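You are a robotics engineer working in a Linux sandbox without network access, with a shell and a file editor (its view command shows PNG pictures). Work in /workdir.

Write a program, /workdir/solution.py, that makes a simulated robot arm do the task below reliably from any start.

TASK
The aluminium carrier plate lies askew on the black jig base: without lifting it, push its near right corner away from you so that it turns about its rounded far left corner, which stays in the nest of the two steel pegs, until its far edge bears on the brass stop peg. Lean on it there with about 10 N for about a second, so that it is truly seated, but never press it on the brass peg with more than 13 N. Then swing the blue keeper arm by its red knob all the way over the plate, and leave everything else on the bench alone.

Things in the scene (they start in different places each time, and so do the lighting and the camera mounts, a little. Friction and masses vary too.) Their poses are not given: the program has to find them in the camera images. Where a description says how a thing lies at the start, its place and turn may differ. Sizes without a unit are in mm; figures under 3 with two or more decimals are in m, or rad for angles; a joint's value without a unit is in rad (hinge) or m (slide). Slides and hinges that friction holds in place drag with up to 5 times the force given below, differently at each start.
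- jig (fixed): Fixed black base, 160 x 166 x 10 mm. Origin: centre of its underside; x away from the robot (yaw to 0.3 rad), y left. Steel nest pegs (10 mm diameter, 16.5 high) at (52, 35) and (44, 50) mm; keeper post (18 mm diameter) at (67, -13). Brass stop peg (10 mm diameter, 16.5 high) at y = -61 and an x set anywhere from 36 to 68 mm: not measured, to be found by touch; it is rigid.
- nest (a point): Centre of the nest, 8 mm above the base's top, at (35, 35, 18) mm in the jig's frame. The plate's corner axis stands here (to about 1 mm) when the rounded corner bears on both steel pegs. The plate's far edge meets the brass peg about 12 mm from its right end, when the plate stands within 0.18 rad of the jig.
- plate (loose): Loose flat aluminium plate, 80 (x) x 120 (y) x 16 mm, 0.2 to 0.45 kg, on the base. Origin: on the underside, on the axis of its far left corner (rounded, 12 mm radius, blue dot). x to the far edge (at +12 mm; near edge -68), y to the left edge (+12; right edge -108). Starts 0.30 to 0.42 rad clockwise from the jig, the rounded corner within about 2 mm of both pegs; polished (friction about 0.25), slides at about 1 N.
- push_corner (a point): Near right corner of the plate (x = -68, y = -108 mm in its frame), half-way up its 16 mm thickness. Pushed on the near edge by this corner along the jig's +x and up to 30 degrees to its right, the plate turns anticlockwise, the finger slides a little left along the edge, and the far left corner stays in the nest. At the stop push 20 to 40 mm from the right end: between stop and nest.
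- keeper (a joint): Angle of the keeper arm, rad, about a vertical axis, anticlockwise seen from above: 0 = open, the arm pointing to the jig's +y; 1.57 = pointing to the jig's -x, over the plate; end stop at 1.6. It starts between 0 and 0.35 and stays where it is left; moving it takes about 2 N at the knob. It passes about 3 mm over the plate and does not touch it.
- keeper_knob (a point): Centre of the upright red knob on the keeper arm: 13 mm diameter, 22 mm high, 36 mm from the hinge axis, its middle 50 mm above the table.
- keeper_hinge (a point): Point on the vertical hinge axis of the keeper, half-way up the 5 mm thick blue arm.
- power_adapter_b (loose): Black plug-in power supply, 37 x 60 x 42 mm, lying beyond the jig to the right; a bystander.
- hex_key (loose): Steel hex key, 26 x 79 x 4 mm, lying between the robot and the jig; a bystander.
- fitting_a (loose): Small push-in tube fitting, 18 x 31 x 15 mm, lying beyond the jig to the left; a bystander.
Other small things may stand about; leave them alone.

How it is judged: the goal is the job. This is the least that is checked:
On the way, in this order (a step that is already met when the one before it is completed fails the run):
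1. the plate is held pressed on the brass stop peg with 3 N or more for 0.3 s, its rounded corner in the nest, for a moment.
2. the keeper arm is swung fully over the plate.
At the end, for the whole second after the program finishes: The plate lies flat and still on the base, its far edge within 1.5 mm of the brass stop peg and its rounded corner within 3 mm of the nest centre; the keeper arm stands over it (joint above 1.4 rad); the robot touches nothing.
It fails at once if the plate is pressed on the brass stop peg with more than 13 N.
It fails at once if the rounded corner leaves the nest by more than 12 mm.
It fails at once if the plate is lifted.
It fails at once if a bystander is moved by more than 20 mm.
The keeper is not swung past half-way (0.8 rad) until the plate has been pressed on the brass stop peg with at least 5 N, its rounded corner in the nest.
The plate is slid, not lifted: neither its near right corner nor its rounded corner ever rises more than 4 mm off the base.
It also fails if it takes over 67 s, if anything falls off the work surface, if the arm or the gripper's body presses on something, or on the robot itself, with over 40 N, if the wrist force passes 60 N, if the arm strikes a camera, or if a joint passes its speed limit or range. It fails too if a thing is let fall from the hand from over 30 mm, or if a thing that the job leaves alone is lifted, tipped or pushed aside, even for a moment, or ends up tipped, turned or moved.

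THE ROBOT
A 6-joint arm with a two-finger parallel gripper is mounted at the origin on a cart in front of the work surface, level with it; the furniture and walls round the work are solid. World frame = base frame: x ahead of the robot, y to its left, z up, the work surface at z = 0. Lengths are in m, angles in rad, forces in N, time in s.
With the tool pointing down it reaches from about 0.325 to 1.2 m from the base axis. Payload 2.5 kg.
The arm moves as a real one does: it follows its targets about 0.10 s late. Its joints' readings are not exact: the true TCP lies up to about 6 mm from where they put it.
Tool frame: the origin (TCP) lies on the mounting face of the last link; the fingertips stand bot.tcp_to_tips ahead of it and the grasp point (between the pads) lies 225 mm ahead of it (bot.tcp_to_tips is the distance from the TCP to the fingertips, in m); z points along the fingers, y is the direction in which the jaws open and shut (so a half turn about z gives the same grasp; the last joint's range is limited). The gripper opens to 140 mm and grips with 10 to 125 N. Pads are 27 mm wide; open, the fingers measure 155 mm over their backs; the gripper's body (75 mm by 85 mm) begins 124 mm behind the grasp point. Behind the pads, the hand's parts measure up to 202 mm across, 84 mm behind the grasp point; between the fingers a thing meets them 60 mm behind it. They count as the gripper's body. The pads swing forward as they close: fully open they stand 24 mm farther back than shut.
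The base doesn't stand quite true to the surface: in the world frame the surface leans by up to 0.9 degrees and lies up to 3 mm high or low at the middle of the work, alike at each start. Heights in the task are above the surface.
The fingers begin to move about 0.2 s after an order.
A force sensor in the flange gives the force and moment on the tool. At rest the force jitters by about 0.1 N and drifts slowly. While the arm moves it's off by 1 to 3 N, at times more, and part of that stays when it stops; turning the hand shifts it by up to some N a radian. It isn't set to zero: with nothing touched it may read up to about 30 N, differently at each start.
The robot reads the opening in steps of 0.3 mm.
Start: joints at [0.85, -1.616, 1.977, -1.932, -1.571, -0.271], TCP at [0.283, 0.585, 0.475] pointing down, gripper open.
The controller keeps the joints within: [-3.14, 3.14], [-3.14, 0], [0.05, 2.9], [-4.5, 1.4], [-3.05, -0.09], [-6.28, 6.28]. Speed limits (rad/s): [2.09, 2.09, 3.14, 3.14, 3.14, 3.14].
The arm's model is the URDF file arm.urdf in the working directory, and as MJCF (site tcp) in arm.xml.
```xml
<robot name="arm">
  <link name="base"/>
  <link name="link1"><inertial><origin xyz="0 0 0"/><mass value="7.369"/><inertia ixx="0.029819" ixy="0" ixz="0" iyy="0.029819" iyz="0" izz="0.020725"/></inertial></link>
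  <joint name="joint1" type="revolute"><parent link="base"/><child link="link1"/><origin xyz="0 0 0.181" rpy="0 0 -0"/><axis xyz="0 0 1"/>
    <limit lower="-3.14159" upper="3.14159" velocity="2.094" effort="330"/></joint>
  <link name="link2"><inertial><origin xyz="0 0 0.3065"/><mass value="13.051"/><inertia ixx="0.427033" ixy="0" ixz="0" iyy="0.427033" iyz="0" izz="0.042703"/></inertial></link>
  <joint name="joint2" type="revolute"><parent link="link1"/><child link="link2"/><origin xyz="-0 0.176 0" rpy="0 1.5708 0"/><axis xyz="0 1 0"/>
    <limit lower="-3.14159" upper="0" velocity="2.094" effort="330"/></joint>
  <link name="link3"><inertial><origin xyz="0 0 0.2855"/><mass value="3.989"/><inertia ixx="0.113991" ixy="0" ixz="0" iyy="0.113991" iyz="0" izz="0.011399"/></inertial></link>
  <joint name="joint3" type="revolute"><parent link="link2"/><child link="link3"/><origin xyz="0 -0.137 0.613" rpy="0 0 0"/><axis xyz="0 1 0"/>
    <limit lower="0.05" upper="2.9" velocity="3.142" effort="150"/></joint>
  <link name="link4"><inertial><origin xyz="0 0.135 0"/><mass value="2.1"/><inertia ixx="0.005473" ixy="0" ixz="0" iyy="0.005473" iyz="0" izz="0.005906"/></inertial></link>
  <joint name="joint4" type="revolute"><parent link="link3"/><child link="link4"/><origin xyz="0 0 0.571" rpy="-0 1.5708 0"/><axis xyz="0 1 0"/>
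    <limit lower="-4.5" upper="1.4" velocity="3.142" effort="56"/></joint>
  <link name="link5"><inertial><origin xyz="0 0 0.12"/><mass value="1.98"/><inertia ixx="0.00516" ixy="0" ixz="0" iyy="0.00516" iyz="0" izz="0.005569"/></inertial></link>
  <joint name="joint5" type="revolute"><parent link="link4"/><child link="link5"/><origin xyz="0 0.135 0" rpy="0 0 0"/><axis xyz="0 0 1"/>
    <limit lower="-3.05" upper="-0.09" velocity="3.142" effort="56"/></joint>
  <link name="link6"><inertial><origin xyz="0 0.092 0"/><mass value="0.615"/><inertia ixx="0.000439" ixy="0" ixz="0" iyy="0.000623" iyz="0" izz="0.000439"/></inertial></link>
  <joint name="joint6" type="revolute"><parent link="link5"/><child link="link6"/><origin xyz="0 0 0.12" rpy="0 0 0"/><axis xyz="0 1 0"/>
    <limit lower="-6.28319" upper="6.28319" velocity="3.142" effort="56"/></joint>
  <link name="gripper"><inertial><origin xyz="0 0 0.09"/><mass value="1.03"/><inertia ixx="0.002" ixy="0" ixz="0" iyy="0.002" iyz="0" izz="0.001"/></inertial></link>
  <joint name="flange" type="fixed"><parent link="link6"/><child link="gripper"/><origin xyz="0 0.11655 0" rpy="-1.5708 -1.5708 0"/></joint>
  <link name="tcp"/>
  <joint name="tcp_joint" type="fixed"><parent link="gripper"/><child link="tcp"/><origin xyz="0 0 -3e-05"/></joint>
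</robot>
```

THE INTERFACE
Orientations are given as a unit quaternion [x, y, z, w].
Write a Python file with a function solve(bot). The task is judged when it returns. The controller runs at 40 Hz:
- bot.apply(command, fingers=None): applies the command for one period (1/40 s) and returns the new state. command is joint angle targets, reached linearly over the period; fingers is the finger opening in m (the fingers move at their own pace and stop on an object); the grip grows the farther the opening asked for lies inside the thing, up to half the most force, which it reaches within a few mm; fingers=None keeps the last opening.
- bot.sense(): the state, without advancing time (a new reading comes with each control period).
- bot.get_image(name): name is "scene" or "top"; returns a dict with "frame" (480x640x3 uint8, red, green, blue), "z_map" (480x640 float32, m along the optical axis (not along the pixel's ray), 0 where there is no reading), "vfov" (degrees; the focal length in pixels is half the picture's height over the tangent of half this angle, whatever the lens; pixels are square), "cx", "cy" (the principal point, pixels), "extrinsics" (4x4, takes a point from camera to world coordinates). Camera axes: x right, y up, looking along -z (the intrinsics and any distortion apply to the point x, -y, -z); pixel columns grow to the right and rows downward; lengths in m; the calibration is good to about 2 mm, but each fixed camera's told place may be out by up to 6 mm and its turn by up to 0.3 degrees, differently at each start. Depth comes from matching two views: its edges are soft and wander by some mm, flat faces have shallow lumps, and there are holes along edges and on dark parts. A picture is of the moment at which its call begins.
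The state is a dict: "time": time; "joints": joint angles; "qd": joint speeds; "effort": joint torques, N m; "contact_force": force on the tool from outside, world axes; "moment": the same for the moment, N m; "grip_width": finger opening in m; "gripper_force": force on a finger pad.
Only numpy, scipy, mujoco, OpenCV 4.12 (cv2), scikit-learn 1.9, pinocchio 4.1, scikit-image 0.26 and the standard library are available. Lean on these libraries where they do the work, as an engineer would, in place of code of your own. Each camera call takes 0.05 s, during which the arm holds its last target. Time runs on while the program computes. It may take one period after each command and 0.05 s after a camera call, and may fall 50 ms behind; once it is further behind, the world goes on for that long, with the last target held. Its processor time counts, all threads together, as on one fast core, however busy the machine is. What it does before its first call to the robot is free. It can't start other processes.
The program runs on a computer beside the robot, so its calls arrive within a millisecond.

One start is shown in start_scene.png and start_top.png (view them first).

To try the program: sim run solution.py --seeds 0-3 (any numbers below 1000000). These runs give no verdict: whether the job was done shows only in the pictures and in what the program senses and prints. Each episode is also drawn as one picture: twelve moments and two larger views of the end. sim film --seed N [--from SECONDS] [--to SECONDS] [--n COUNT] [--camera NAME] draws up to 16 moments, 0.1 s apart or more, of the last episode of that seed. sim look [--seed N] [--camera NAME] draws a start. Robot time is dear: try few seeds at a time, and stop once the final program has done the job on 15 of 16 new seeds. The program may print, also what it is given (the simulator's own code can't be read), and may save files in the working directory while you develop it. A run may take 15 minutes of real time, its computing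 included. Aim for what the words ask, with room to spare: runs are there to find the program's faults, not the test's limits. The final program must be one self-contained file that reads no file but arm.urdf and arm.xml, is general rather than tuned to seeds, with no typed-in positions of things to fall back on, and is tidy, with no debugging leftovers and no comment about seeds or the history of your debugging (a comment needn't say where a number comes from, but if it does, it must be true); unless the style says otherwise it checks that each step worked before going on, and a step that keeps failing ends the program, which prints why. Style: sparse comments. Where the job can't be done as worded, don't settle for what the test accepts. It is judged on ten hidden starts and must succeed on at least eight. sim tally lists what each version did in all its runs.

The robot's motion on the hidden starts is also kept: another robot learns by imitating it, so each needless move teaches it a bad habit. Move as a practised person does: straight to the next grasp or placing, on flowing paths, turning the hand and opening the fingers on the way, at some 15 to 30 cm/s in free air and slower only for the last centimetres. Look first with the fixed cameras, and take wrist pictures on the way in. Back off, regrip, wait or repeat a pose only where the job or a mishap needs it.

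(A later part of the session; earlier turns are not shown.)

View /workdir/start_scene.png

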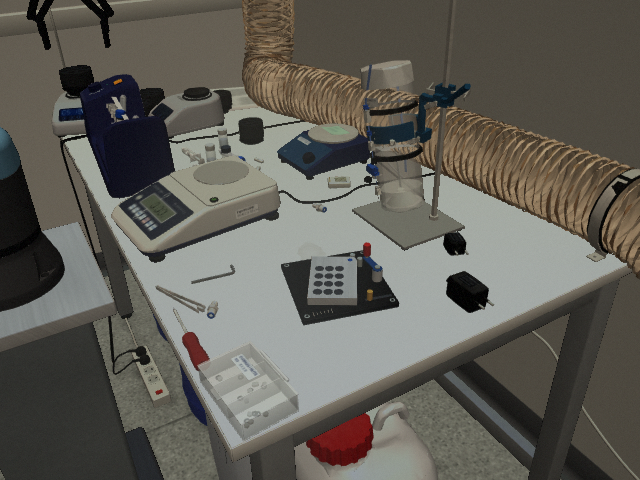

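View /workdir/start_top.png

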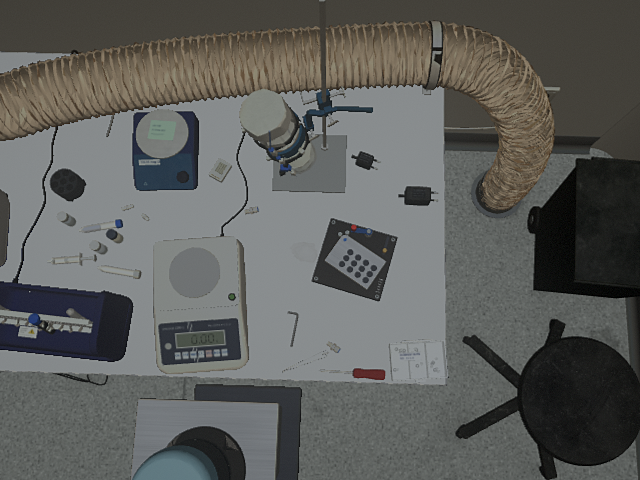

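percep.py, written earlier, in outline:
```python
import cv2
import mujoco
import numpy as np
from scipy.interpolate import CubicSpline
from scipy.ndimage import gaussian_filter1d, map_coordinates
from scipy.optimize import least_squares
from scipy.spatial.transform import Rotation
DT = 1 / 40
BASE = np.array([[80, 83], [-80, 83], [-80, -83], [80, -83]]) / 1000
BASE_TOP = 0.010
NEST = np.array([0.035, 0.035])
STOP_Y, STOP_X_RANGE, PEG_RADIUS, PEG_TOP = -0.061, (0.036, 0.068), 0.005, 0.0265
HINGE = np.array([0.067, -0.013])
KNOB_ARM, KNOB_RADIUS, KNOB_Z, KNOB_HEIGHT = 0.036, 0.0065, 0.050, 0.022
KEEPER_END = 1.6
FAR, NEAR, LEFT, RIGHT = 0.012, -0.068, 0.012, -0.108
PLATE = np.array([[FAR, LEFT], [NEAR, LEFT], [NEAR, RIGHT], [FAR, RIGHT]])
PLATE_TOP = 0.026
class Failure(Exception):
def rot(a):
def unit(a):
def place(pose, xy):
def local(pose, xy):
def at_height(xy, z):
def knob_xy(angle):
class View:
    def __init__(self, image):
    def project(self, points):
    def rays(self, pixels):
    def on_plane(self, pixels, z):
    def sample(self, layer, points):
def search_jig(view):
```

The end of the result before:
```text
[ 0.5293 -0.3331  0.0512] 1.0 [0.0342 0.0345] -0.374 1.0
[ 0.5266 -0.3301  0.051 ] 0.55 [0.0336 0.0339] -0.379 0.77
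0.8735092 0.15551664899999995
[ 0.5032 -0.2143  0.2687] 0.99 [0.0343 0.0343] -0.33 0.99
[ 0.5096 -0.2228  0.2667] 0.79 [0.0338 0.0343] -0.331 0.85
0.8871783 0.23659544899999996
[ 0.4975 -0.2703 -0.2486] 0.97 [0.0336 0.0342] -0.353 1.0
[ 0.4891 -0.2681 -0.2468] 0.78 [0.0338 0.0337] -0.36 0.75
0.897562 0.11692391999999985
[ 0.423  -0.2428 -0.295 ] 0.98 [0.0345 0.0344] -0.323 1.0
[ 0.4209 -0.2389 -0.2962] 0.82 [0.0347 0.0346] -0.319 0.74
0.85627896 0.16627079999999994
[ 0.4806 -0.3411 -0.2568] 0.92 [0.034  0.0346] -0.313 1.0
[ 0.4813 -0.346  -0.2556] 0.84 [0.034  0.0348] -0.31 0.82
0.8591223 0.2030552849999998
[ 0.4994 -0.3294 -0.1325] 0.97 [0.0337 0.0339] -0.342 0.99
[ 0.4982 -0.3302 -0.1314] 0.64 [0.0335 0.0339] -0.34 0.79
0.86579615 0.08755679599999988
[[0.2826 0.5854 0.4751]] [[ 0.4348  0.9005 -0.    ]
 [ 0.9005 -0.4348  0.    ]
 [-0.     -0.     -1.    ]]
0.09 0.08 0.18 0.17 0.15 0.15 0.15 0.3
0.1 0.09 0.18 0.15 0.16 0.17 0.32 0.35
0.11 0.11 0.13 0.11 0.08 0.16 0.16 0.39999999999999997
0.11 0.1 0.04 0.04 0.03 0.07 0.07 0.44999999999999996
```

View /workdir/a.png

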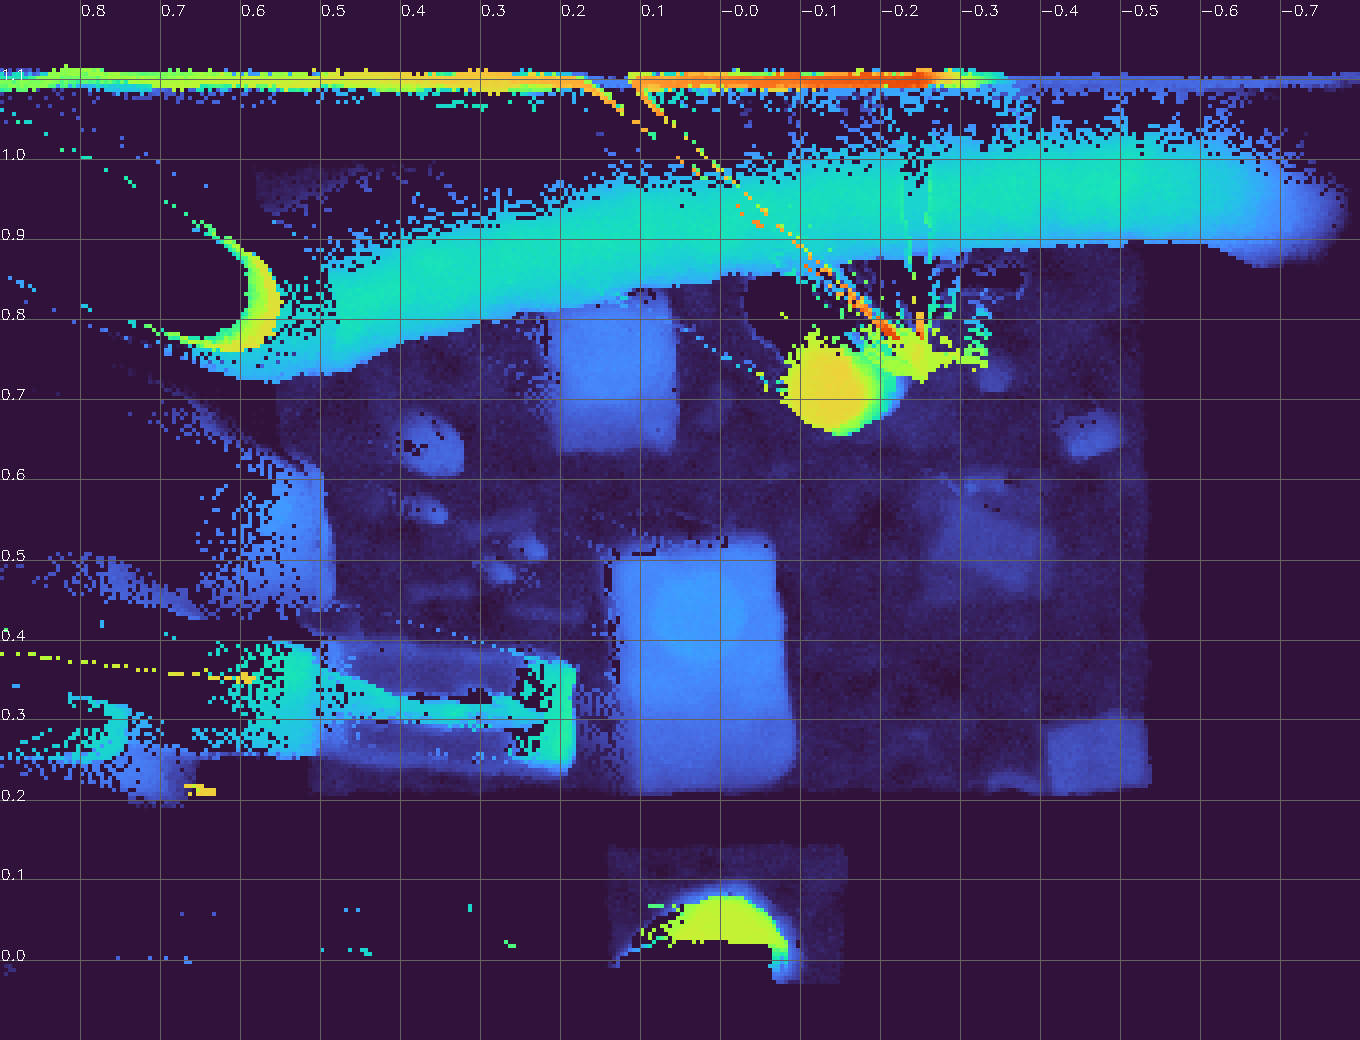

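```bash
cd /workdir; cat percep.py > exp1.py; cat >> exp1.py <<'E'

import pickle,time
class Arm:
    def __init__(self, bot):
        self.bot = bot
        self.model = mujoco.MjModel.from_xml_path("/workdir/arm.xml")
        self.data = mujoco.MjData(self.model)
        self.state = bot.sense()
        self.q = np.array(self.state["joints"])
        self.tip, axes = self.fk(self.q)
        self.yaw = np.arctan2(axes[1, 0], axes[0, 0])
        self.log=[]; self.tag=''
    def fk(self, q):
        self.data.qpos[:] = q
        mujoco.mj_kinematics(self.model, self.data)
        axes = self.data.site_xmat[0].reshape(3, 3).copy()
        return self.data.site_xpos[0] + self.bot.tcp_to_tips * axes[:, 2], axes
    def step(self, tip, yaw, fingers=None):
        c, s = unit(yaw)
        goal = np.array([[c, s, 0], [s, -c, 0], [0, 0, -1]])
        jac = np.zeros((6, 6))
        for _ in range(3):
            now, axes = self.fk(self.q)
            mujoco.mj_comPos(self.model, self.data)
            mujoco.mj_jac(self.model, self.data, jac[:3], jac[3:], now, self.model.site_bodyid[0])
            self.q = self.q + np.linalg.solve(jac, np.r_[tip - now, Rotation.from_matrix(goal @ axes.T).as_rotvec()])
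        self.tip, self.yaw = np.array(tip), yaw
        self.state = self.bot.apply(self.q, fingers)
        self.log.append((self.tag,self.state['time'],self.tip,self.fk(self.state['joints'])[0],self.state['contact_force'],self.state['moment'],yaw,self.state['effort']))
    def go(self,pts,yaw,T,fingers=None):
        from scipy.interpolate import BPoly
        b=BPoly(np.array([self.tip,*pts])[:,None],[0,1]); y0=self.yaw; n=int(T/DT)
        for u in np.arange(1,n+1)/n:
            s=u**3*(10-15*u+6*u*u); self.step(b(s),y0+(yaw-y0)*s,fingers)
    def hold(self,T):
        for _ in range(int(T/DT)): self.step(self.tip,self.yaw)
    def F(self): return np.array(self.state['contact_force'])
def solve(bot):
    a=Arm(bot); pics=[]
    def snap(): pics.append((bot.get_image('top'),bot.get_image('scene'),a.fk(bot.sense()['joints'])))
    snap(); top,sc=View(pics[0][0]),View(pics[0][1])
    j=search_jig(top); j,_=fit_outline(top,j,BASE,BASE_TOP,0,1); j2,_=fit_outline(sc,j,BASE,BASE_TOP,0,1)
    p,_=fit_outline(top,np.r_[place(j,NEST),j[2]-.36],PLATE,PLATE_TOP,PLATE_TOP,-1)
    p[:2]+=(j2-j)[:2]/2; j=(j+j2)/2
    st=place(p,[NEAR-.028,RIGHT+.025]); yaw=p[2]
    a.tag='fly';a.go([[.45,.2,.33],[*st,.25],[*st,.06]],yaw,5,0.)
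    a.hold(.4); snap()
    a.go([[*st,.028]],yaw,.6); a.tag='rest';a.hold(.4); snap(); f0=a.F()
    a.tag='down'
    while a.F()[2]-f0[2]<4 and a.tip[2]>-.005: a.step(a.tip-[0,0,.01*DT],yaw)
    a.tag='touch';a.hold(.4); print(a.tip,a.F()-f0); snap()
    a.tag='up';a.go([a.tip+[0,0,.006]],yaw,.4); a.hold(.3); f0=a.F(); z=a.tip[2]
    a.tag='push'
    piv=np.r_[p[:2],p[2]]; off=NEAR-.028
    while np.linalg.norm((a.F()-f0)[:2])<4.5 and piv[2]<j[2]+.25:
        if off<NEAR-.0135: off+=.012*DT
        else: piv[2]+=.01*DT/.08
        a.step([*place(piv,[off,RIGHT+.028]),z],piv[2])
    a.tag='lean';a.hold(.8); snap(); print(a.F()-f0,piv[2]-j[2])
    d=np.r_[unit(piv[2]),0]
    for k in range(8):
        if np.linalg.norm((a.F()-f0)[:2])>9:break
        a.go([a.tip+d*.0002],a.yaw,.1);a.hold(.3);print(a.F()-f0)
    a.tag='back';a.go([a.tip-d*.01],a.yaw,.6);a.hold(.3)
    a.go([a.tip+[0,0,.06]],a.yaw+1.2,1.2);a.hold(.3);snap()
    pickle.dump((a.log,pics,j,p),open('/workdir/data/e1.pkl','wb'))
E
sim run exp1.py --seeds 1; ls pics
```

```text
seed 1: ran (18.55 s, 0.05 s of it while the program computed)
  peaks (forces smoothed over 0.04 s; joint_speed as a share of its limit): {'wrist_N': 50.87, 'joint_speed': 0.59}
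  printed:
    [ 0.42937407 -0.25340036  0.0045    ] [-17.18540449  14.92614566  44.83122336]
    [-12.24095092   0.22342043   6.02828702] -0.01913813747528484
seed 1 drawn, picture: /workdir/pics/film_7_1.png
1 run
film_7_1.png
```

```bash
cd /workdir; cat > pl.py <<'E'
import pickle,numpy as np,cv2,sys
from percep import *
np.set_printoptions(precision=2,suppress=True,linewidth=170)
log,pics,j,p=pickle.load(open('data/e1.pkl','rb'))
f0=log[0][4]
last=None;c=0
for i,l in enumerate(log):
    nxt=log[min(i+8,len(log)-1)][0]
    if i%8==0 or (l[0] in('down','push') and nxt!=l[0]) or l[0] in('touch','lean'): print(l[0],'%.2f'%l[1],l[2]*1e3,(l[3]-l[2])*1e3,l[4]-f0,l[5]-log[0][5])
rows=[]
for k in(0,1):
  r=[]
  for pc in pics[1:]:
    v=View(pc[k]);u=v.project(pc[2][0]).astype(int);w=60
    im=cv2.resize(pc[k]['frame'][u[1]-w:u[1]+w,u[0]-w:u[0]+w],None,fx=4,fy=4,interpolation=cv2.INTER_CUBIC)
    im=(255*(im/255)**.6).astype('u1')
    cv2.circle(im,tuple(((v.project(pc[2][0])-u+w+.5)*4).astype(int)),2,(255,0,0),-1);r.append(im)
  rows.append(np.hstack(r))
cv2.imwrite('a.png',np.vstack(rows)[...,::-1])
E
python pl.py
```

View /workdir/a.png

View /workdir/pics/film_7_1.png

```text
fly 0.17 [282.62 585.36 231.2 ] [ 0.01 -0.02 -0.01] [0. 0. 0.] [0. 0. 0.]
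fly 0.38 [283.05 584.38 231.45] [-0.3   0.7  -0.16] [-0.24  0.4  -0.33] [0.02 0.   0.01]
fly 0.57 [285.31 579.13 232.78] [-1.28  2.95 -0.75] [0.3  0.65 0.45] [0.05 0.02 0.01]
fly 0.78 [290.54 566.75 235.82] [-2.75  6.45 -1.6 ] [-0.2   1.28 -0.82] [0.05 0.02 0.01]
fly 0.97 [299.3  545.21 240.8 ] [-4.34 10.82 -2.48] [0.18 0.74 0.07] [0.07 0.01 0.01]
fly 1.18 [311.56 513.22 247.49] [-5.91 15.74 -3.22] [-1.11  1.29 -0.48] [0.07 0.03 0.01]
fly 1.38 [326.73 470.23 255.22] [-7.08 20.81 -3.58] [-0.04  1.33  0.64] [ 0.07  0.02 -0.  ]
fly 1.57 [343.79 416.43 262.94] [-7.73 25.73 -3.4 ] [-0.67  1.42 -0.61] [ 0.07  0.02 -0.01]
fly 1.77 [361.46 352.87 269.36] [-7.79 30.09 -2.66] [-1.46  1.02  0.23] [ 0.07  0.01 -0.01]
fly 1.98 [378.44 281.41 273.18] [-7.26 33.5  -1.31] [-0.97  0.53  0.59] [ 0.06  0.01 -0.01]
fly 2.17 [393.63 204.72 273.2 ] [-6.25 35.63  0.55] [0.06 1.39 0.31] [ 0.05  0.02 -0.02]
fly 2.38 [406.24 126.1  268.57] [-4.95 36.25  2.81] [-1.38  0.55  1.28] [ 0.04 -0.   -0.02]
fly 2.58 [415.9   49.16 258.85] [-3.6  35.2   5.07] [-1.87  0.84  0.14] [ 0.02  0.02 -0.02]
fly 2.77 [422.66 -22.56 244.14] [-2.33 32.5   7.32] [-2.91 -0.51  1.51] [ 0.01  0.01 -0.03]
fly 2.98 [426.88 -86.01 225.03] [-1.3  28.43  9.28] [-3.72 -0.62  0.08] [-0.01  0.03 -0.04]
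fly 3.17 [ 429.13 -139.02  202.53] [-0.55 23.43 10.72] [-2.79 -1.07  0.64] [-0.01  0.01 -0.05]
fly 3.38 [ 430.03 -180.57  178.03] [-0.11 18.07 11.48] [-3.67 -0.92  0.07] [ 0.    0.03 -0.05]
fly 3.58 [ 430.17 -210.83  153.05] [ 0.09 12.93 11.5 ] [-3.69 -0.56  0.1 ] [ 0.02  0.03 -0.03]
fly 3.77 [ 429.97 -231.03  129.15] [ 0.16  8.43 10.85] [-3.87 -0.19  0.32] [ 0.02  0.03 -0.05]
fly 3.98 [ 429.71 -243.15  107.73] [0.13 4.95 9.58] [-5.12 -0.13 -0.49] [ 0.04  0.05 -0.05]
fly 4.17 [ 429.52 -249.49   89.89] [0.06 2.53 7.81] [-4.32 -0.25  0.53] [ 0.05  0.04 -0.05]
fly 4.38 [ 429.42 -252.26   76.32] [0.03 1.06 5.82] [-4.42 -0.06  0.69] [ 0.07  0.04 -0.04]
fly 4.58 [ 429.38 -253.18   67.19] [-0.01  0.36  3.78] [-3.91  0.12  0.8 ] [ 0.09  0.03 -0.04]
fly 4.78 [ 429.37 -253.38   62.14] [-0.02  0.1   1.97] [-4.71  0.43  0.96] [ 0.09  0.03 -0.04]
fly 4.97 [ 429.37 -253.4    60.23] [-0.04  0.04  0.61] [-4.81 -0.39  0.53] [ 0.1   0.04 -0.06]
fly 5.17 [ 429.37 -253.4    60.  ] [-0.02  0.02  0.02] [-4.81  0.17  0.78] [ 0.1   0.03 -0.05]
fly 5.38 [ 429.37 -253.4    60.  ] [-0.    0.01 -0.01] [-4.78  0.09  0.58] [ 0.09  0.02 -0.04]
fly 5.67 [ 429.37 -253.4    59.98] [-0.   -0.01  0.03] [-4.57  0.45  0.97] [ 0.09  0.03 -0.04]
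fly 5.88 [ 429.37 -253.4    50.32] [ 0.15 -0.17  6.39] [-5.1   0.01  1.16] [ 0.09  0.03 -0.03]
fly 6.08 [ 429.37 -253.4    31.69] [ 0.07 -0.07  7.87] [-4.61 -0.26  0.92] [ 0.1   0.04 -0.04]
rest 6.28 [ 429.37 -253.4    28.  ] [-0.16  0.19  0.49] [-5.15  0.2   0.28] [ 0.09  0.04 -0.04]
rest 6.47 [ 429.37 -253.4    28.  ] [-0.    0.02 -0.02] [-4.89  0.42  0.55] [ 0.09  0.04 -0.04]
down 6.78 [ 429.37 -253.4    27.5 ] [-0.   -0.    0.47] [-5.06  0.37  0.71] [ 0.1   0.04 -0.04]
down 6.97 [ 429.37 -253.4    25.5 ] [-0.01 -0.01  0.92] [-4.95  0.35  0.67] [ 0.09  0.03 -0.02]
down 7.17 [ 429.37 -253.4    23.5 ] [ 0.01 -0.01  0.93] [-4.91  0.16  0.38] [ 0.1   0.03 -0.04]
down 7.38 [ 429.37 -253.4    21.5 ] [-0.01  0.    0.91] [-5.07 -0.03  0.72] [ 0.09  0.03 -0.05]
down 7.58 [ 429.37 -253.4    19.5 ] [-0.    0.    0.92] [-5.01  0.    0.74] [ 0.09  0.02 -0.05]
down 7.78 [ 429.37 -253.4    17.5 ] [-0.02  0.02  0.9 ] [-4.46  0.13  0.98] [ 0.08  0.03 -0.04]
down 7.97 [ 429.37 -253.4    15.5 ] [ 0.01 -0.02  0.93] [-4.23 -0.21  0.71] [ 0.09  0.03 -0.04]
down 8.18 [ 429.37 -253.4    13.5 ] [ 0.02 -0.    0.93] [-4.61  0.37  1.1 ] [ 0.09  0.03 -0.04]
down 8.38 [ 429.37 -253.4    11.5 ] [-0.01  0.01  0.91] [-5.12 -0.06  0.98] [ 0.08  0.03 -0.04]
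down 8.57 [ 429.37 -253.4     9.5 ] [-0.01  0.01  0.92] [-5.01 -0.16  0.46] [ 0.09  0.04 -0.04]
down 8.78 [ 429.37 -253.4     7.5 ] [ 0.   -0.01  0.92] [-4.96  0.24  0.19] [ 0.11  0.04 -0.03]
down 8.90 [ 429.37 -253.4     6.25] [-0.01  0.01  0.91] [-5.02  0.15  0.97] [ 0.09  0.03 -0.04]
down 8.93 [ 429.37 -253.4     6.  ] [ 0.   -0.    0.93] [-5.35  0.12  0.62] [ 0.09  0.04 -0.04]
down 8.95 [ 429.37 -253.4     5.75] [-0.01 -0.    0.92] [-5.    0.19  0.44] [ 0.09  0.04 -0.05]
down 8.97 [ 429.37 -253.4     5.5 ] [-0.02  0.02  0.9 ] [-5.37  0.3   0.27] [ 0.1   0.03 -0.03]
down 9.00 [ 429.37 -253.4     5.25] [-0.    0.01  0.91] [-4.9   0.06  0.62] [ 0.09  0.04 -0.04]
down 9.03 [ 429.37 -253.4     5.  ] [-0.    0.01  0.91] [-4.78 -0.11  0.25] [ 0.09  0.04 -0.04]
down 9.05 [ 429.37 -253.4     4.75] [0.   0.01 0.93] [-4.63  0.12  0.38] [ 0.1   0.04 -0.04]
down 9.07 [ 429.37 -253.4     4.5 ] [ 0.02 -0.04  0.95] [-10.04   3.62  16.27] [ 1.5   1.76 -0.01]
touch 9.10 [ 429.37 -253.4     4.5 ] [ 0.07 -0.14  0.86] [-15.49   9.07  29.86] [3.38 3.57 0.03]
touch 9.12 [ 429.37 -253.4     4.5 ] [ 0.12 -0.25  0.83] [-19.39  13.12  39.39] [4.79 4.8  0.06]
touch 9.15 [ 429.37 -253.4     4.5 ] [ 0.13 -0.28  0.78] [-20.81  14.94  44.18] [5.48 5.5  0.08]
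touch 9.18 [ 429.37 -253.4     4.5 ] [ 0.13 -0.27  0.76] [-21.82  15.55  45.86] [5.81 5.84 0.09]
touch 9.20 [ 429.37 -253.4     4.5 ] [ 0.15 -0.3   0.78] [-22.41  16.11  46.14] [5.9  5.95 0.1 ]
touch 9.22 [ 429.37 -253.4     4.5 ] [ 0.15 -0.31  0.77] [-22.29  16.14  46.21] [5.92 6.   0.08]
touch 9.25 [ 429.37 -253.4     4.5 ] [ 0.14 -0.3   0.78] [-22.21  16.21  45.93] [5.91 5.99 0.09]
touch 9.28 [ 429.37 -253.4     4.5 ] [ 0.15 -0.3   0.77] [-22.55  16.04  45.63] [5.89 6.   0.09]
touch 9.30 [ 429.37 -253.4     4.5 ] [ 0.16 -0.31  0.78] [-22.37  15.96  45.81] [5.86 5.97 0.08]
touch 9.32 [ 429.37 -253.4     4.5 ] [ 0.15 -0.28  0.77] [-22.57  15.89  45.6 ] [5.84 5.97 0.1 ]
touch 9.35 [ 429.37 -253.4     4.5 ] [ 0.16 -0.31  0.79] [-22.38  15.67  45.3 ] [5.84 5.96 0.08]
touch 9.38 [ 429.37 -253.4     4.5 ] [ 0.16 -0.3   0.79] [-22.47  15.2   45.44] [5.83 5.95 0.1 ]
touch 9.40 [ 429.37 -253.4     4.5 ] [ 0.16 -0.3   0.78] [-22.25  15.72  45.09] [5.82 5.96 0.08]
touch 9.43 [ 429.37 -253.4     4.5 ] [ 0.15 -0.3   0.78] [-22.53  15.94  45.11] [5.81 5.94 0.09]
touch 9.45 [ 429.37 -253.4     4.5 ] [ 0.15 -0.29  0.78] [-22.38  15.61  45.37] [5.8  5.93 0.09]
touch 9.47 [ 429.37 -253.4     4.5 ] [ 0.16 -0.3   0.78] [-22.27  15.69  45.45] [5.8  5.94 0.08]
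up 9.68 [ 429.37 -253.4     5.12] [ 0.14 -0.27  0.19] [-20.54  14.66  40.79] [5.32 5.43 0.08]
up 9.88 [ 429.37 -253.4     9.88] [-0.01  0.04 -2.12] [-5.09  0.18  0.34] [ 0.09  0.05 -0.04]
up 10.07 [ 429.37 -253.4    10.5 ] [ 0.07 -0.05 -0.04] [-4.68 -0.19  0.24] [ 0.08  0.04 -0.05]
push 10.28 [ 429.86 -250.42   10.5 ] [-0.45 -2.94  0.01] [-4.82 -0.39 -0.29] [ 0.05  0.05 -0.04]
push 10.47 [ 432.25 -250.57   10.5 ] [-1.11 -0.01  0.  ] [-4.59  0.24  0.32] [ 0.11  0.04 -0.04]
push 10.68 [ 434.65 -250.72   10.5 ] [-1.11  0.07 -0.01] [-4.99 -0.06  0.15] [ 0.09  0.05 -0.04]
push 10.88 [ 437.04 -250.86   10.5 ] [-1.12  0.09 -0.02] [-4.65  0.31  0.28] [ 0.08  0.04 -0.03]
push 11.07 [ 439.44 -251.01   10.5 ] [-1.1   0.05  0.  ] [-4.85  0.2   0.35] [ 0.1   0.04 -0.03]
push 11.28 [ 441.83 -251.15   10.5 ] [-1.1   0.09 -0.01] [-5.24  0.01  0.07] [ 0.09  0.04 -0.05]
push 11.47 [ 444.23 -251.3    10.5 ] [-1.11  0.09 -0.  ] [-4.82 -0.43  0.22] [ 0.09  0.04 -0.05]
push 11.68 [ 446.13 -253.43   10.5 ] [-0.88  0.97  0.  ] [-4.87 -0.39  0.01] [ 0.1   0.04 -0.04]
push 11.88 [ 448.08 -255.51   10.5 ] [-0.97  0.99 -0.04] [-5.63  0.19  0.54] [ 0.2   0.3  -0.04]
push 12.07 [ 450.08 -257.53   10.5 ] [-1.    0.98 -0.04] [-5.17  0.35  0.21] [ 0.19  0.26 -0.04]
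push 12.28 [ 452.14 -259.51   10.5 ] [-1.02  0.95 -0.04] [-5.3   0.39  0.24] [ 0.18  0.26 -0.04]
push 12.47 [ 454.24 -261.44   10.5 ] [-1.07  0.95 -0.07] [-5.25  0.36  0.56] [ 0.15  0.24 -0.04]
push 12.68 [ 456.39 -263.31   10.5 ] [-1.09  0.93 -0.08] [-4.96  0.51  0.75] [ 0.09  0.29 -0.04]
push 12.88 [ 458.58 -265.13   10.5 ] [-1.11  0.92 -0.07] [-4.84  0.15 -0.24] [ 0.06  0.3  -0.04]
push 13.07 [ 460.83 -266.9    10.5 ] [-1.1   0.84 -0.04] [-5.15  0.36  0.11] [ 0.06  0.3  -0.04]
push 13.28 [ 463.11 -268.6    10.5 ] [-1.16  0.84 -0.07] [-4.72  0.04 -0.04] [ 0.04  0.31 -0.05]
push 13.47 [ 465.44 -270.25   10.5 ] [-1.15  0.78 -0.04] [-4.99 -0.2   0.2 ] [ 0.04  0.3  -0.04]
push 13.68 [ 467.8  -271.84   10.5 ] [-1.19  0.75 -0.06] [-4.6  -0.57 -0.04] [-0.01  0.31 -0.04]
push 13.78 [ 469.   -272.62   10.5 ] [-1.2   0.75 -0.06] [-4.17 -0.25 -0.67] [-0.01  0.31 -0.05]
push 13.80 [ 469.3  -272.81   10.5 ] [-1.2   0.76 -0.06] [-4.16 -0.58 -0.46] [-0.01  0.32 -0.04]
push 13.82 [ 469.6 -273.    10.5] [-1.2   0.75 -0.06] [-4.21 -0.2  -0.91] [-0.01  0.32 -0.04]
push 13.85 [ 469.9  -273.19   10.5 ] [-1.2   0.73 -0.05] [-4.52 -0.04 -0.71] [-0.02  0.31 -0.04]
push 13.88 [ 470.21 -273.37   10.5 ] [-1.22  0.75 -0.07] [-4.3  -0.47 -0.17] [-0.02  0.32 -0.05]
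push 13.90 [ 470.51 -273.56   10.5 ] [-1.22  0.73 -0.07] [-4.77 -0.12 -0.34] [-0.02  0.34 -0.05]
push 13.93 [ 470.81 -273.75   10.5 ] [-1.21  0.73 -0.05] [-6.49  0.04 -0.61] [ 0.08  0.99 -0.05]
push 13.95 [ 471.12 -273.93   10.5 ] [-1.35  0.75 -0.1 ] [-10.73   0.31   2.55] [ 0.22  2.38 -0.04]
lean 13.97 [ 471.12 -273.93   10.5 ] [-1.24  0.61 -0.18] [-12.51   0.04   3.98] [ 0.19  3.22 -0.04]
lean 14.00 [ 471.12 -273.93   10.5 ] [-1.17  0.47 -0.25] [-14.44   0.04   4.61] [ 0.19  3.88 -0.04]
lean 14.03 [ 471.12 -273.93   10.5 ] [-1.1   0.36 -0.31] [-15.43  -0.3    4.77] [ 0.18  4.24 -0.05]
lean 14.05 [ 471.12 -273.93   10.5 ] [-1.07  0.32 -0.35] [-16.06   0.06   5.41] [ 0.15  4.44 -0.04]
lean 14.07 [ 471.12 -273.93   10.5 ] [-1.04  0.26 -0.37] [-16.76   0.58   6.44] [ 0.22  4.61 -0.04]
lean 14.10 [ 471.12 -273.93   10.5 ] [-1.05  0.24 -0.4 ] [-17.35   0.44   6.34] [ 0.2   4.65 -0.04]
lean 14.12 [ 471.12 -273.93   10.5 ] [-1.04  0.22 -0.41] [-16.76   0.26   5.79] [ 0.16  4.67 -0.04]
lean 14.15 [ 471.12 -273.93   10.5 ] [-1.03  0.19 -0.39] [-16.86   0.08   6.02] [ 0.16  4.69 -0.05]
lean 14.18 [ 471.12 -273.93   10.5 ] [-1.05  0.22 -0.42] [-17.08   0.27   6.31] [ 0.21  4.72 -0.04]
lean 14.20 [ 471.12 -273.93   10.5 ] [-1.04  0.21 -0.42] [-16.98   0.37   6.11] [ 0.19  4.71 -0.05]
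lean 14.22 [ 471.12 -273.93   10.5 ] [-1.03  0.23 -0.41] [-17.05   0.32   6.05] [ 0.19  4.71 -0.05]
lean 14.25 [ 471.12 -273.93   10.5 ] [-1.04  0.19 -0.4 ] [-17.13   0.36   6.35] [ 0.19  4.7  -0.05]
lean 14.28 [ 471.12 -273.93   10.5 ] [-1.03  0.2  -0.41] [-17.09   0.45   5.97] [ 0.19  4.7  -0.05]
lean 14.30 [ 471.12 -273.93   10.5 ] [-1.03  0.2  -0.41] [-16.93   0.22   6.19] [ 0.19  4.71 -0.05]
lean 14.32 [ 471.12 -273.93   10.5 ] [-1.05  0.2  -0.41] [-16.94   0.34   6.23] [ 0.19  4.69 -0.04]
lean 14.35 [ 471.12 -273.93   10.5 ] [-1.04  0.22 -0.42] [-16.93   0.11   6.18] [ 0.18  4.69 -0.05]
lean 14.38 [ 471.12 -273.93   10.5 ] [-1.04  0.19 -0.42] [-17.12   0.37   6.22] [ 0.19  4.69 -0.05]
lean 14.40 [ 471.12 -273.93   10.5 ] [-1.04  0.2  -0.41] [-17.02   0.32   6.13] [ 0.18  4.7  -0.04]
lean 14.43 [ 471.12 -273.93   10.5 ] [-1.05  0.22 -0.42] [-16.77   0.14   5.92] [ 0.19  4.69 -0.04]
lean 14.45 [ 471.12 -273.93   10.5 ] [-1.03  0.19 -0.41] [-17.46   0.11   6.28] [ 0.19  4.69 -0.05]
lean 14.47 [ 471.12 -273.93   10.5 ] [-1.03  0.21 -0.4 ] [-16.98   0.27   5.95] [ 0.19  4.69 -0.04]
lean 14.50 [ 471.12 -273.93   10.5 ] [-1.04  0.22 -0.42] [-17.12   0.45   5.89] [ 0.19  4.7  -0.05]
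lean 14.53 [ 471.12 -273.93   10.5 ] [-1.03  0.21 -0.4 ] [-17.26   0.31   5.97] [ 0.18  4.7  -0.04]
lean 14.55 [ 471.12 -273.93   10.5 ] [-1.03  0.18 -0.4 ] [-17.07   0.18   6.02] [ 0.18  4.69 -0.05]
lean 14.57 [ 471.12 -273.93   10.5 ] [-1.04  0.21 -0.41] [-16.98   0.29   6.13] [ 0.19  4.69 -0.05]
lean 14.60 [ 471.12 -273.93   10.5 ] [-1.04  0.19 -0.4 ] [-17.03   0.16   6.07] [ 0.19  4.7  -0.04]
lean 14.62 [ 471.12 -273.93   10.5 ] [-1.04  0.21 -0.41] [-17.05   0.19   5.91] [ 0.18  4.69 -0.04]
lean 14.65 [ 471.12 -273.93   10.5 ] [-1.04  0.21 -0.41] [-17.04  -0.15   6.2 ] [ 0.19  4.69 -0.05]
lean 14.68 [ 471.12 -273.93   10.5 ] [-1.05  0.2  -0.41] [-16.88   0.19   5.7 ] [ 0.18  4.68 -0.05]
lean 14.70 [ 471.12 -273.93   10.5 ] [-1.05  0.21 -0.42] [-16.66   0.3    6.12] [ 0.19  4.69 -0.05]
lean 14.72 [ 471.12 -273.93   10.5 ] [-1.03  0.21 -0.39] [-17.12   0.23   6.01] [ 0.18  4.68 -0.04]
lean 14.75 [ 471.12 -273.93   10.5 ] [-1.03  0.2  -0.41] [-16.93  -0.05   6.05] [ 0.18  4.69 -0.05]
back 14.97 [ 470.42 -274.11   10.5 ] [-0.43  0.32 -0.41] [-15.01   0.1    4.96] [ 0.2   4.08 -0.05]
back 15.18 [ 465.1  -275.46   10.5 ] [2.7  0.67 0.  ] [-3.24 -0.44  0.3 ] [ 0.07  0.01 -0.05]
back 15.38 [ 461.48 -276.38   10.5 ] [ 1.12  0.29 -0.  ] [-3.24 -0.91  0.26] [ 0.07  0.07 -0.04]
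back 15.57 [ 461.43 -276.39   10.5 ] [ 0.01 -0.   -0.01] [-3.17 -0.57  0.31] [ 0.07  0.04 -0.04]
back 15.78 [ 461.43 -276.39   10.64] [-0.02 -0.   -0.14] [-3.02 -0.51 -0.09] [ 0.06  0.03 -0.04]
back 15.97 [ 461.43 -276.39   15.74] [-0.08  0.08 -3.26] [-3.4  -0.83 -0.05] [ 0.07  0.04 -0.05]
back 16.18 [ 461.43 -276.39   29.99] [-0.08  0.09 -7.38] [-3.31  0.13  0.03] [ 0.04  0.03 -0.04]
back 16.38 [ 461.43 -276.39   48.75] [ 0.    0.   -8.71] [-0.93 -0.54  0.54] [ 0.01  0.02 -0.03]
back 16.57 [ 461.43 -276.39   63.95] [ 0.07 -0.07 -6.29] [0.59 1.13 0.35] [ 0.01 -0.02  0.03]
back 16.77 [ 461.43 -276.39   70.18] [ 0.1  -0.1  -1.94] [1.37 0.91 0.13] [-0.01 -0.02  0.04]
back 16.98 [ 461.43 -276.39   70.5 ] [ 0.07 -0.06  0.01] [ 1.02  1.24 -0.12] [-0.01 -0.03  0.04]
```

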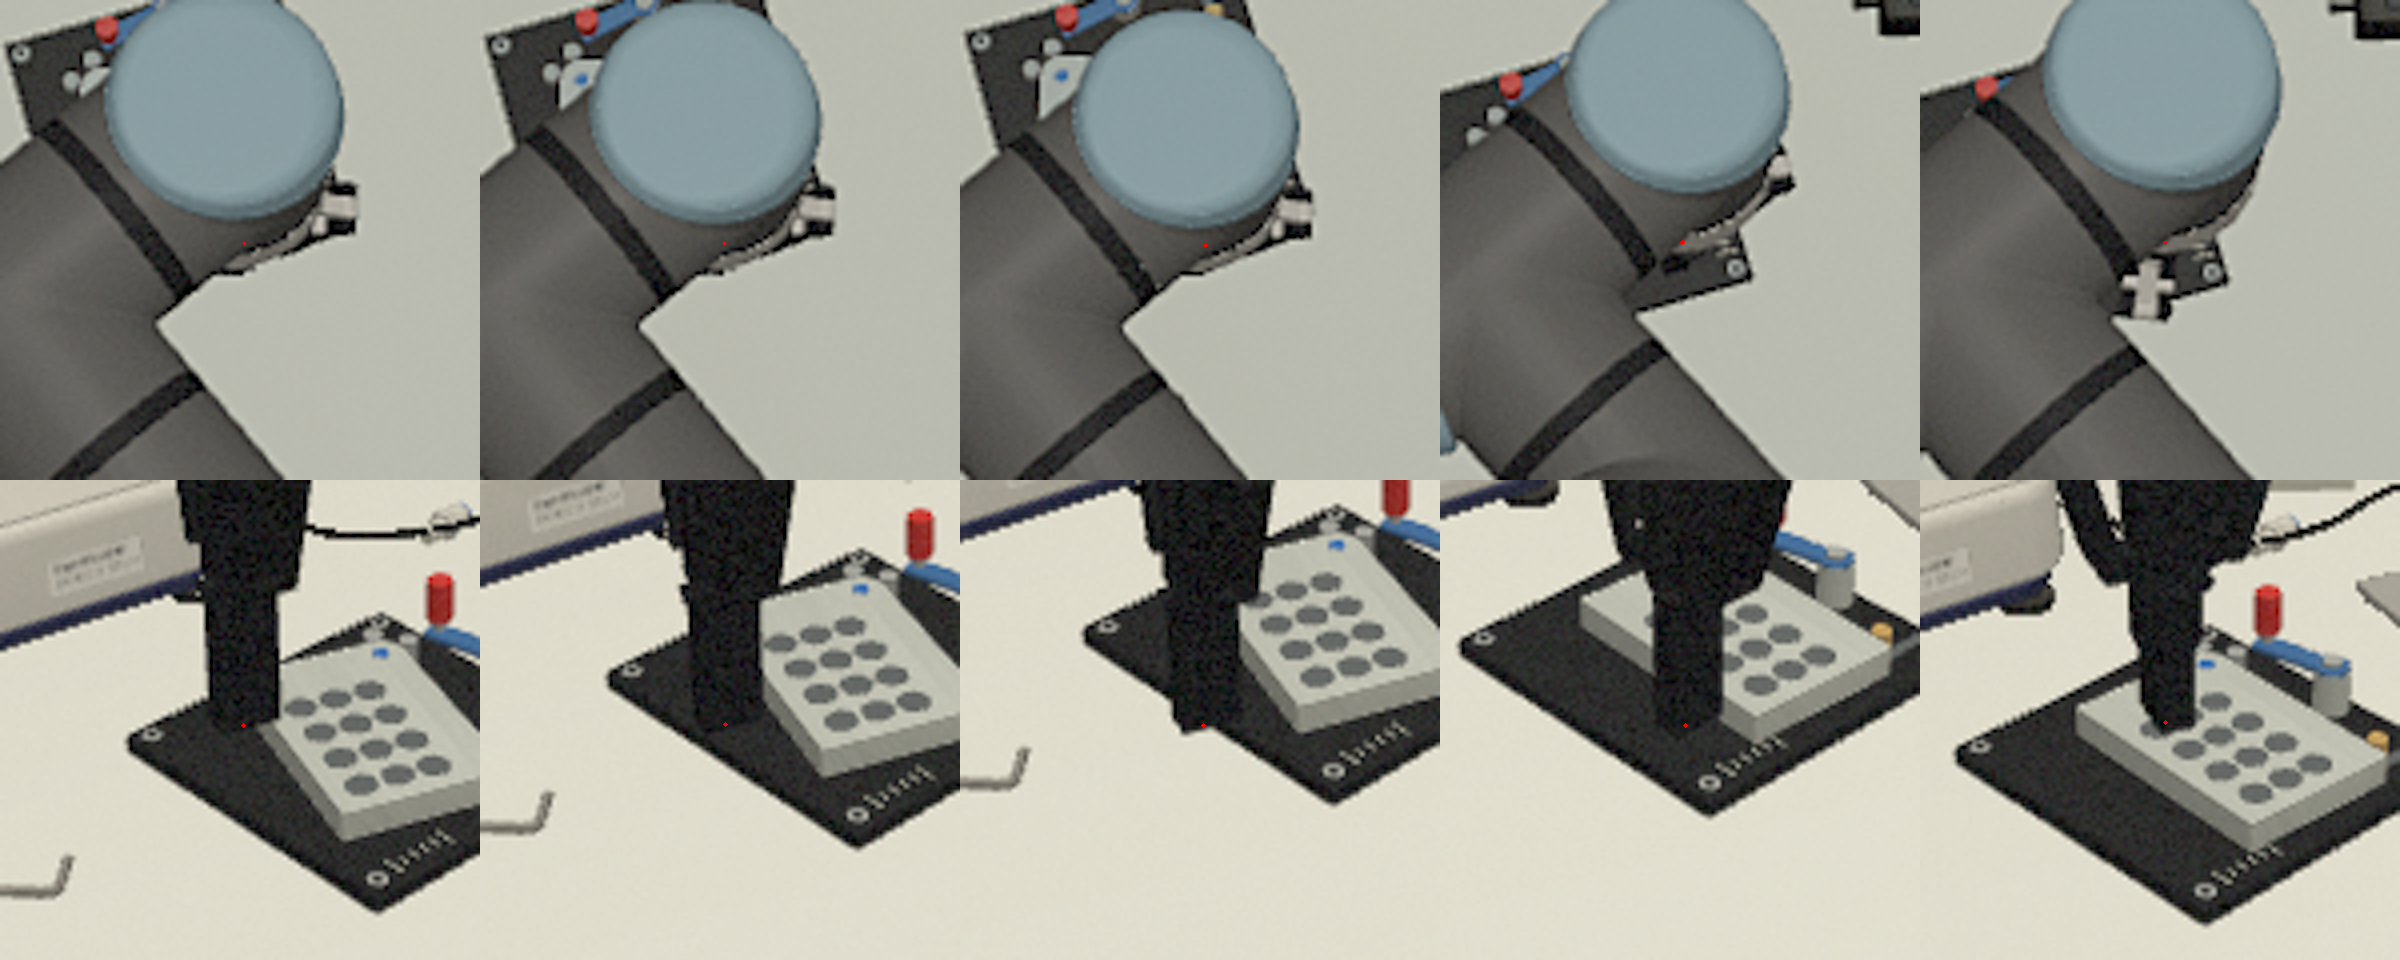

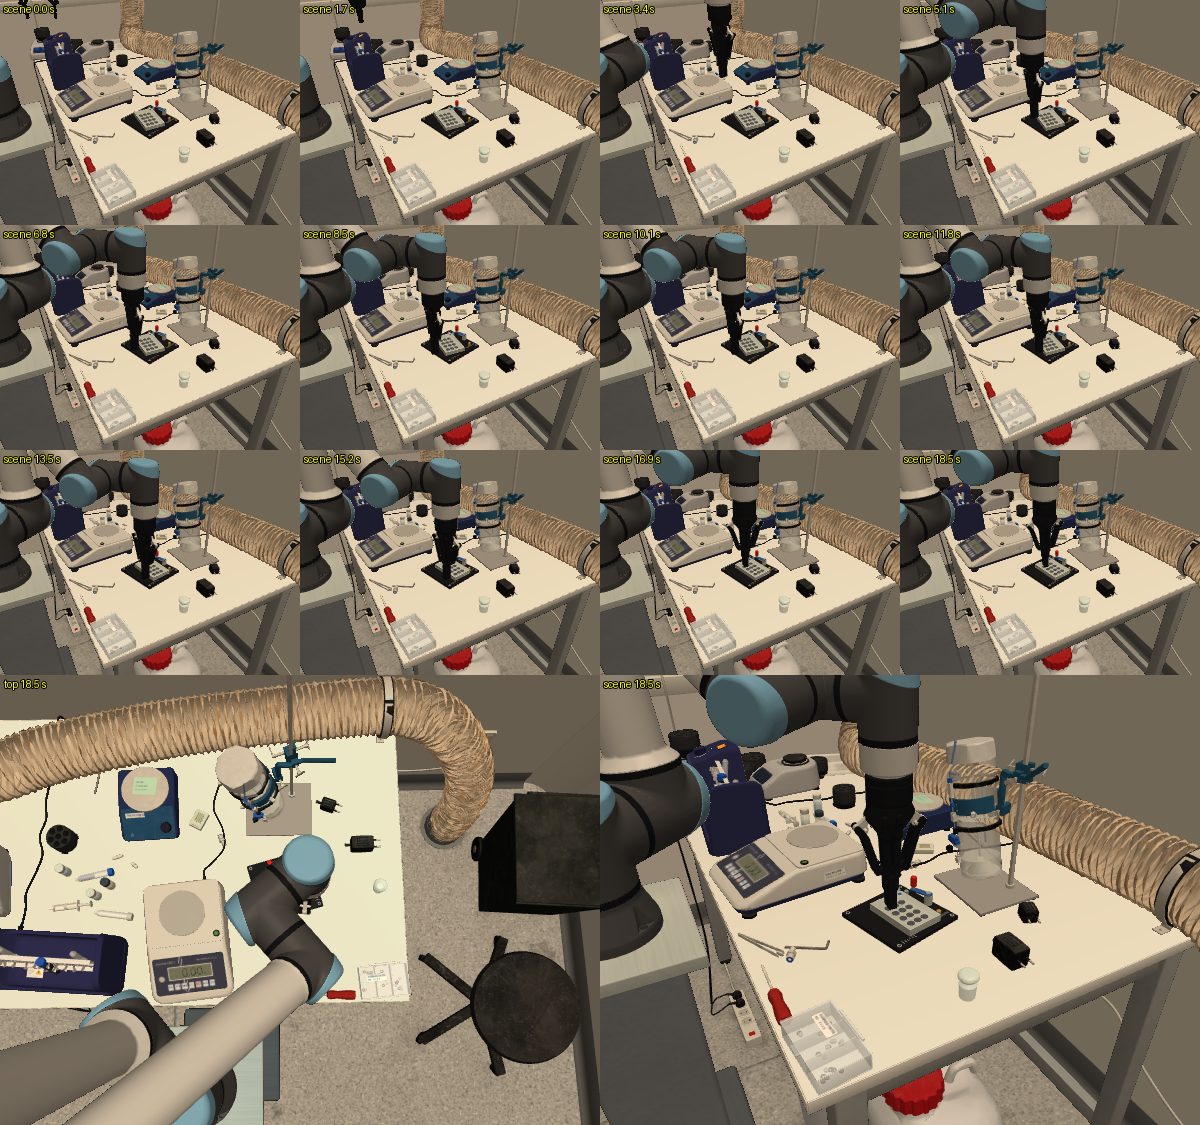

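```bash
cd /workdir; cat > t2.py <<'E'
import pickle,numpy as np,cv2,sys,viz
from percep import *
np.set_printoptions(precision=2,suppress=True,linewidth=170)
log,pics,j,p=pickle.load(open('data/e1.pkl','rb'))
F=np.array([l[4] for l in log]);M=np.array([l[5] for l in log]);T=np.array([l[1] for l in log])
a=(T>14.2)&(T<14.75);b=(T>15.2)&(T<15.7);print(F[a].mean(0)-F[b].mean(0),M[a].mean(0)-M[b].mean(0))
a=(T>9.2)&(T<9.47);b=(T>8.4)&(T<9.0);print(F[a].mean(0)-F[b].mean(0),M[a].mean(0)-M[b].mean(0))
r=[]
for pc in (pics[1],pics[3],pics[5]):
    v=View(pc[1]);u=v.project(pc[2][0]).astype(int)
    im=cv2.resize(pc[1]['frame'][u[1]-70:u[1]+10,u[0]-25:u[0]+25],None,fx=10,fy=10,interpolation=cv2.INTER_NEAREST)
    im=(255*(im/255)**.5).astype('u1')
    for h in np.arange(0,.11,.01): cv2.circle(im,tuple(((v.project(pc[2][0]+[0,0,h])-u+[25,70]+.5)*10).astype(int)),3,(255,0,0),-1)
    r.append(im)
r2=[]
for pc,k in ((pics[3],1),(pics[3],0),(pics[5],0)):
    v=View(pc[k]);u=v.project(pc[2][0]+[0,0,.41]).astype(int); f=cv2.copyMakeBorder(pc[k]['frame'],100,100,100,100,0)
    im=cv2.resize(f[u[1]+50:u[1]+150,u[0]+50:u[0]+150],None,fx=5,fy=5,interpolation=cv2.INTER_NEAREST)
    for h in np.arange(.36,.45,.01): cv2.circle(im,tuple(((v.project(pc[2][0]+[0,0,h])-u+50+.5)*5).astype(int)),2,(255,0,0),-1)
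    r2.append(im)
    if k==0:
        P=viz.cloud(pc[0]); print(np.median(P[u[1]-8:u[1]+8,u[0]-8:u[0]+8,2])*1e3-pc[2][0][2]*1e3, 'table',np.median(P[230:270,400:430,2])*1e3, pc[0]['frame'][u[1],u[0]],pc[0]['frame'][250,410])
cv2.imwrite('a.png',np.vstack([np.hstack(r),np.hstack(r2)])[...,::-1])
E
python t2.py
```

View /workdir/a.png

```text
[-13.74   0.77   5.93] [ 0.12  4.64 -0.  ]
[-17.42  15.68  44.99] [5.76 5.93 0.13]
415.9370387904019 table -1.8977555608453711 [ 92 116 121] [150 153 139]
415.3166771900538 table -4.135559266625344 [ 93 117 122] [151 154 140]
```

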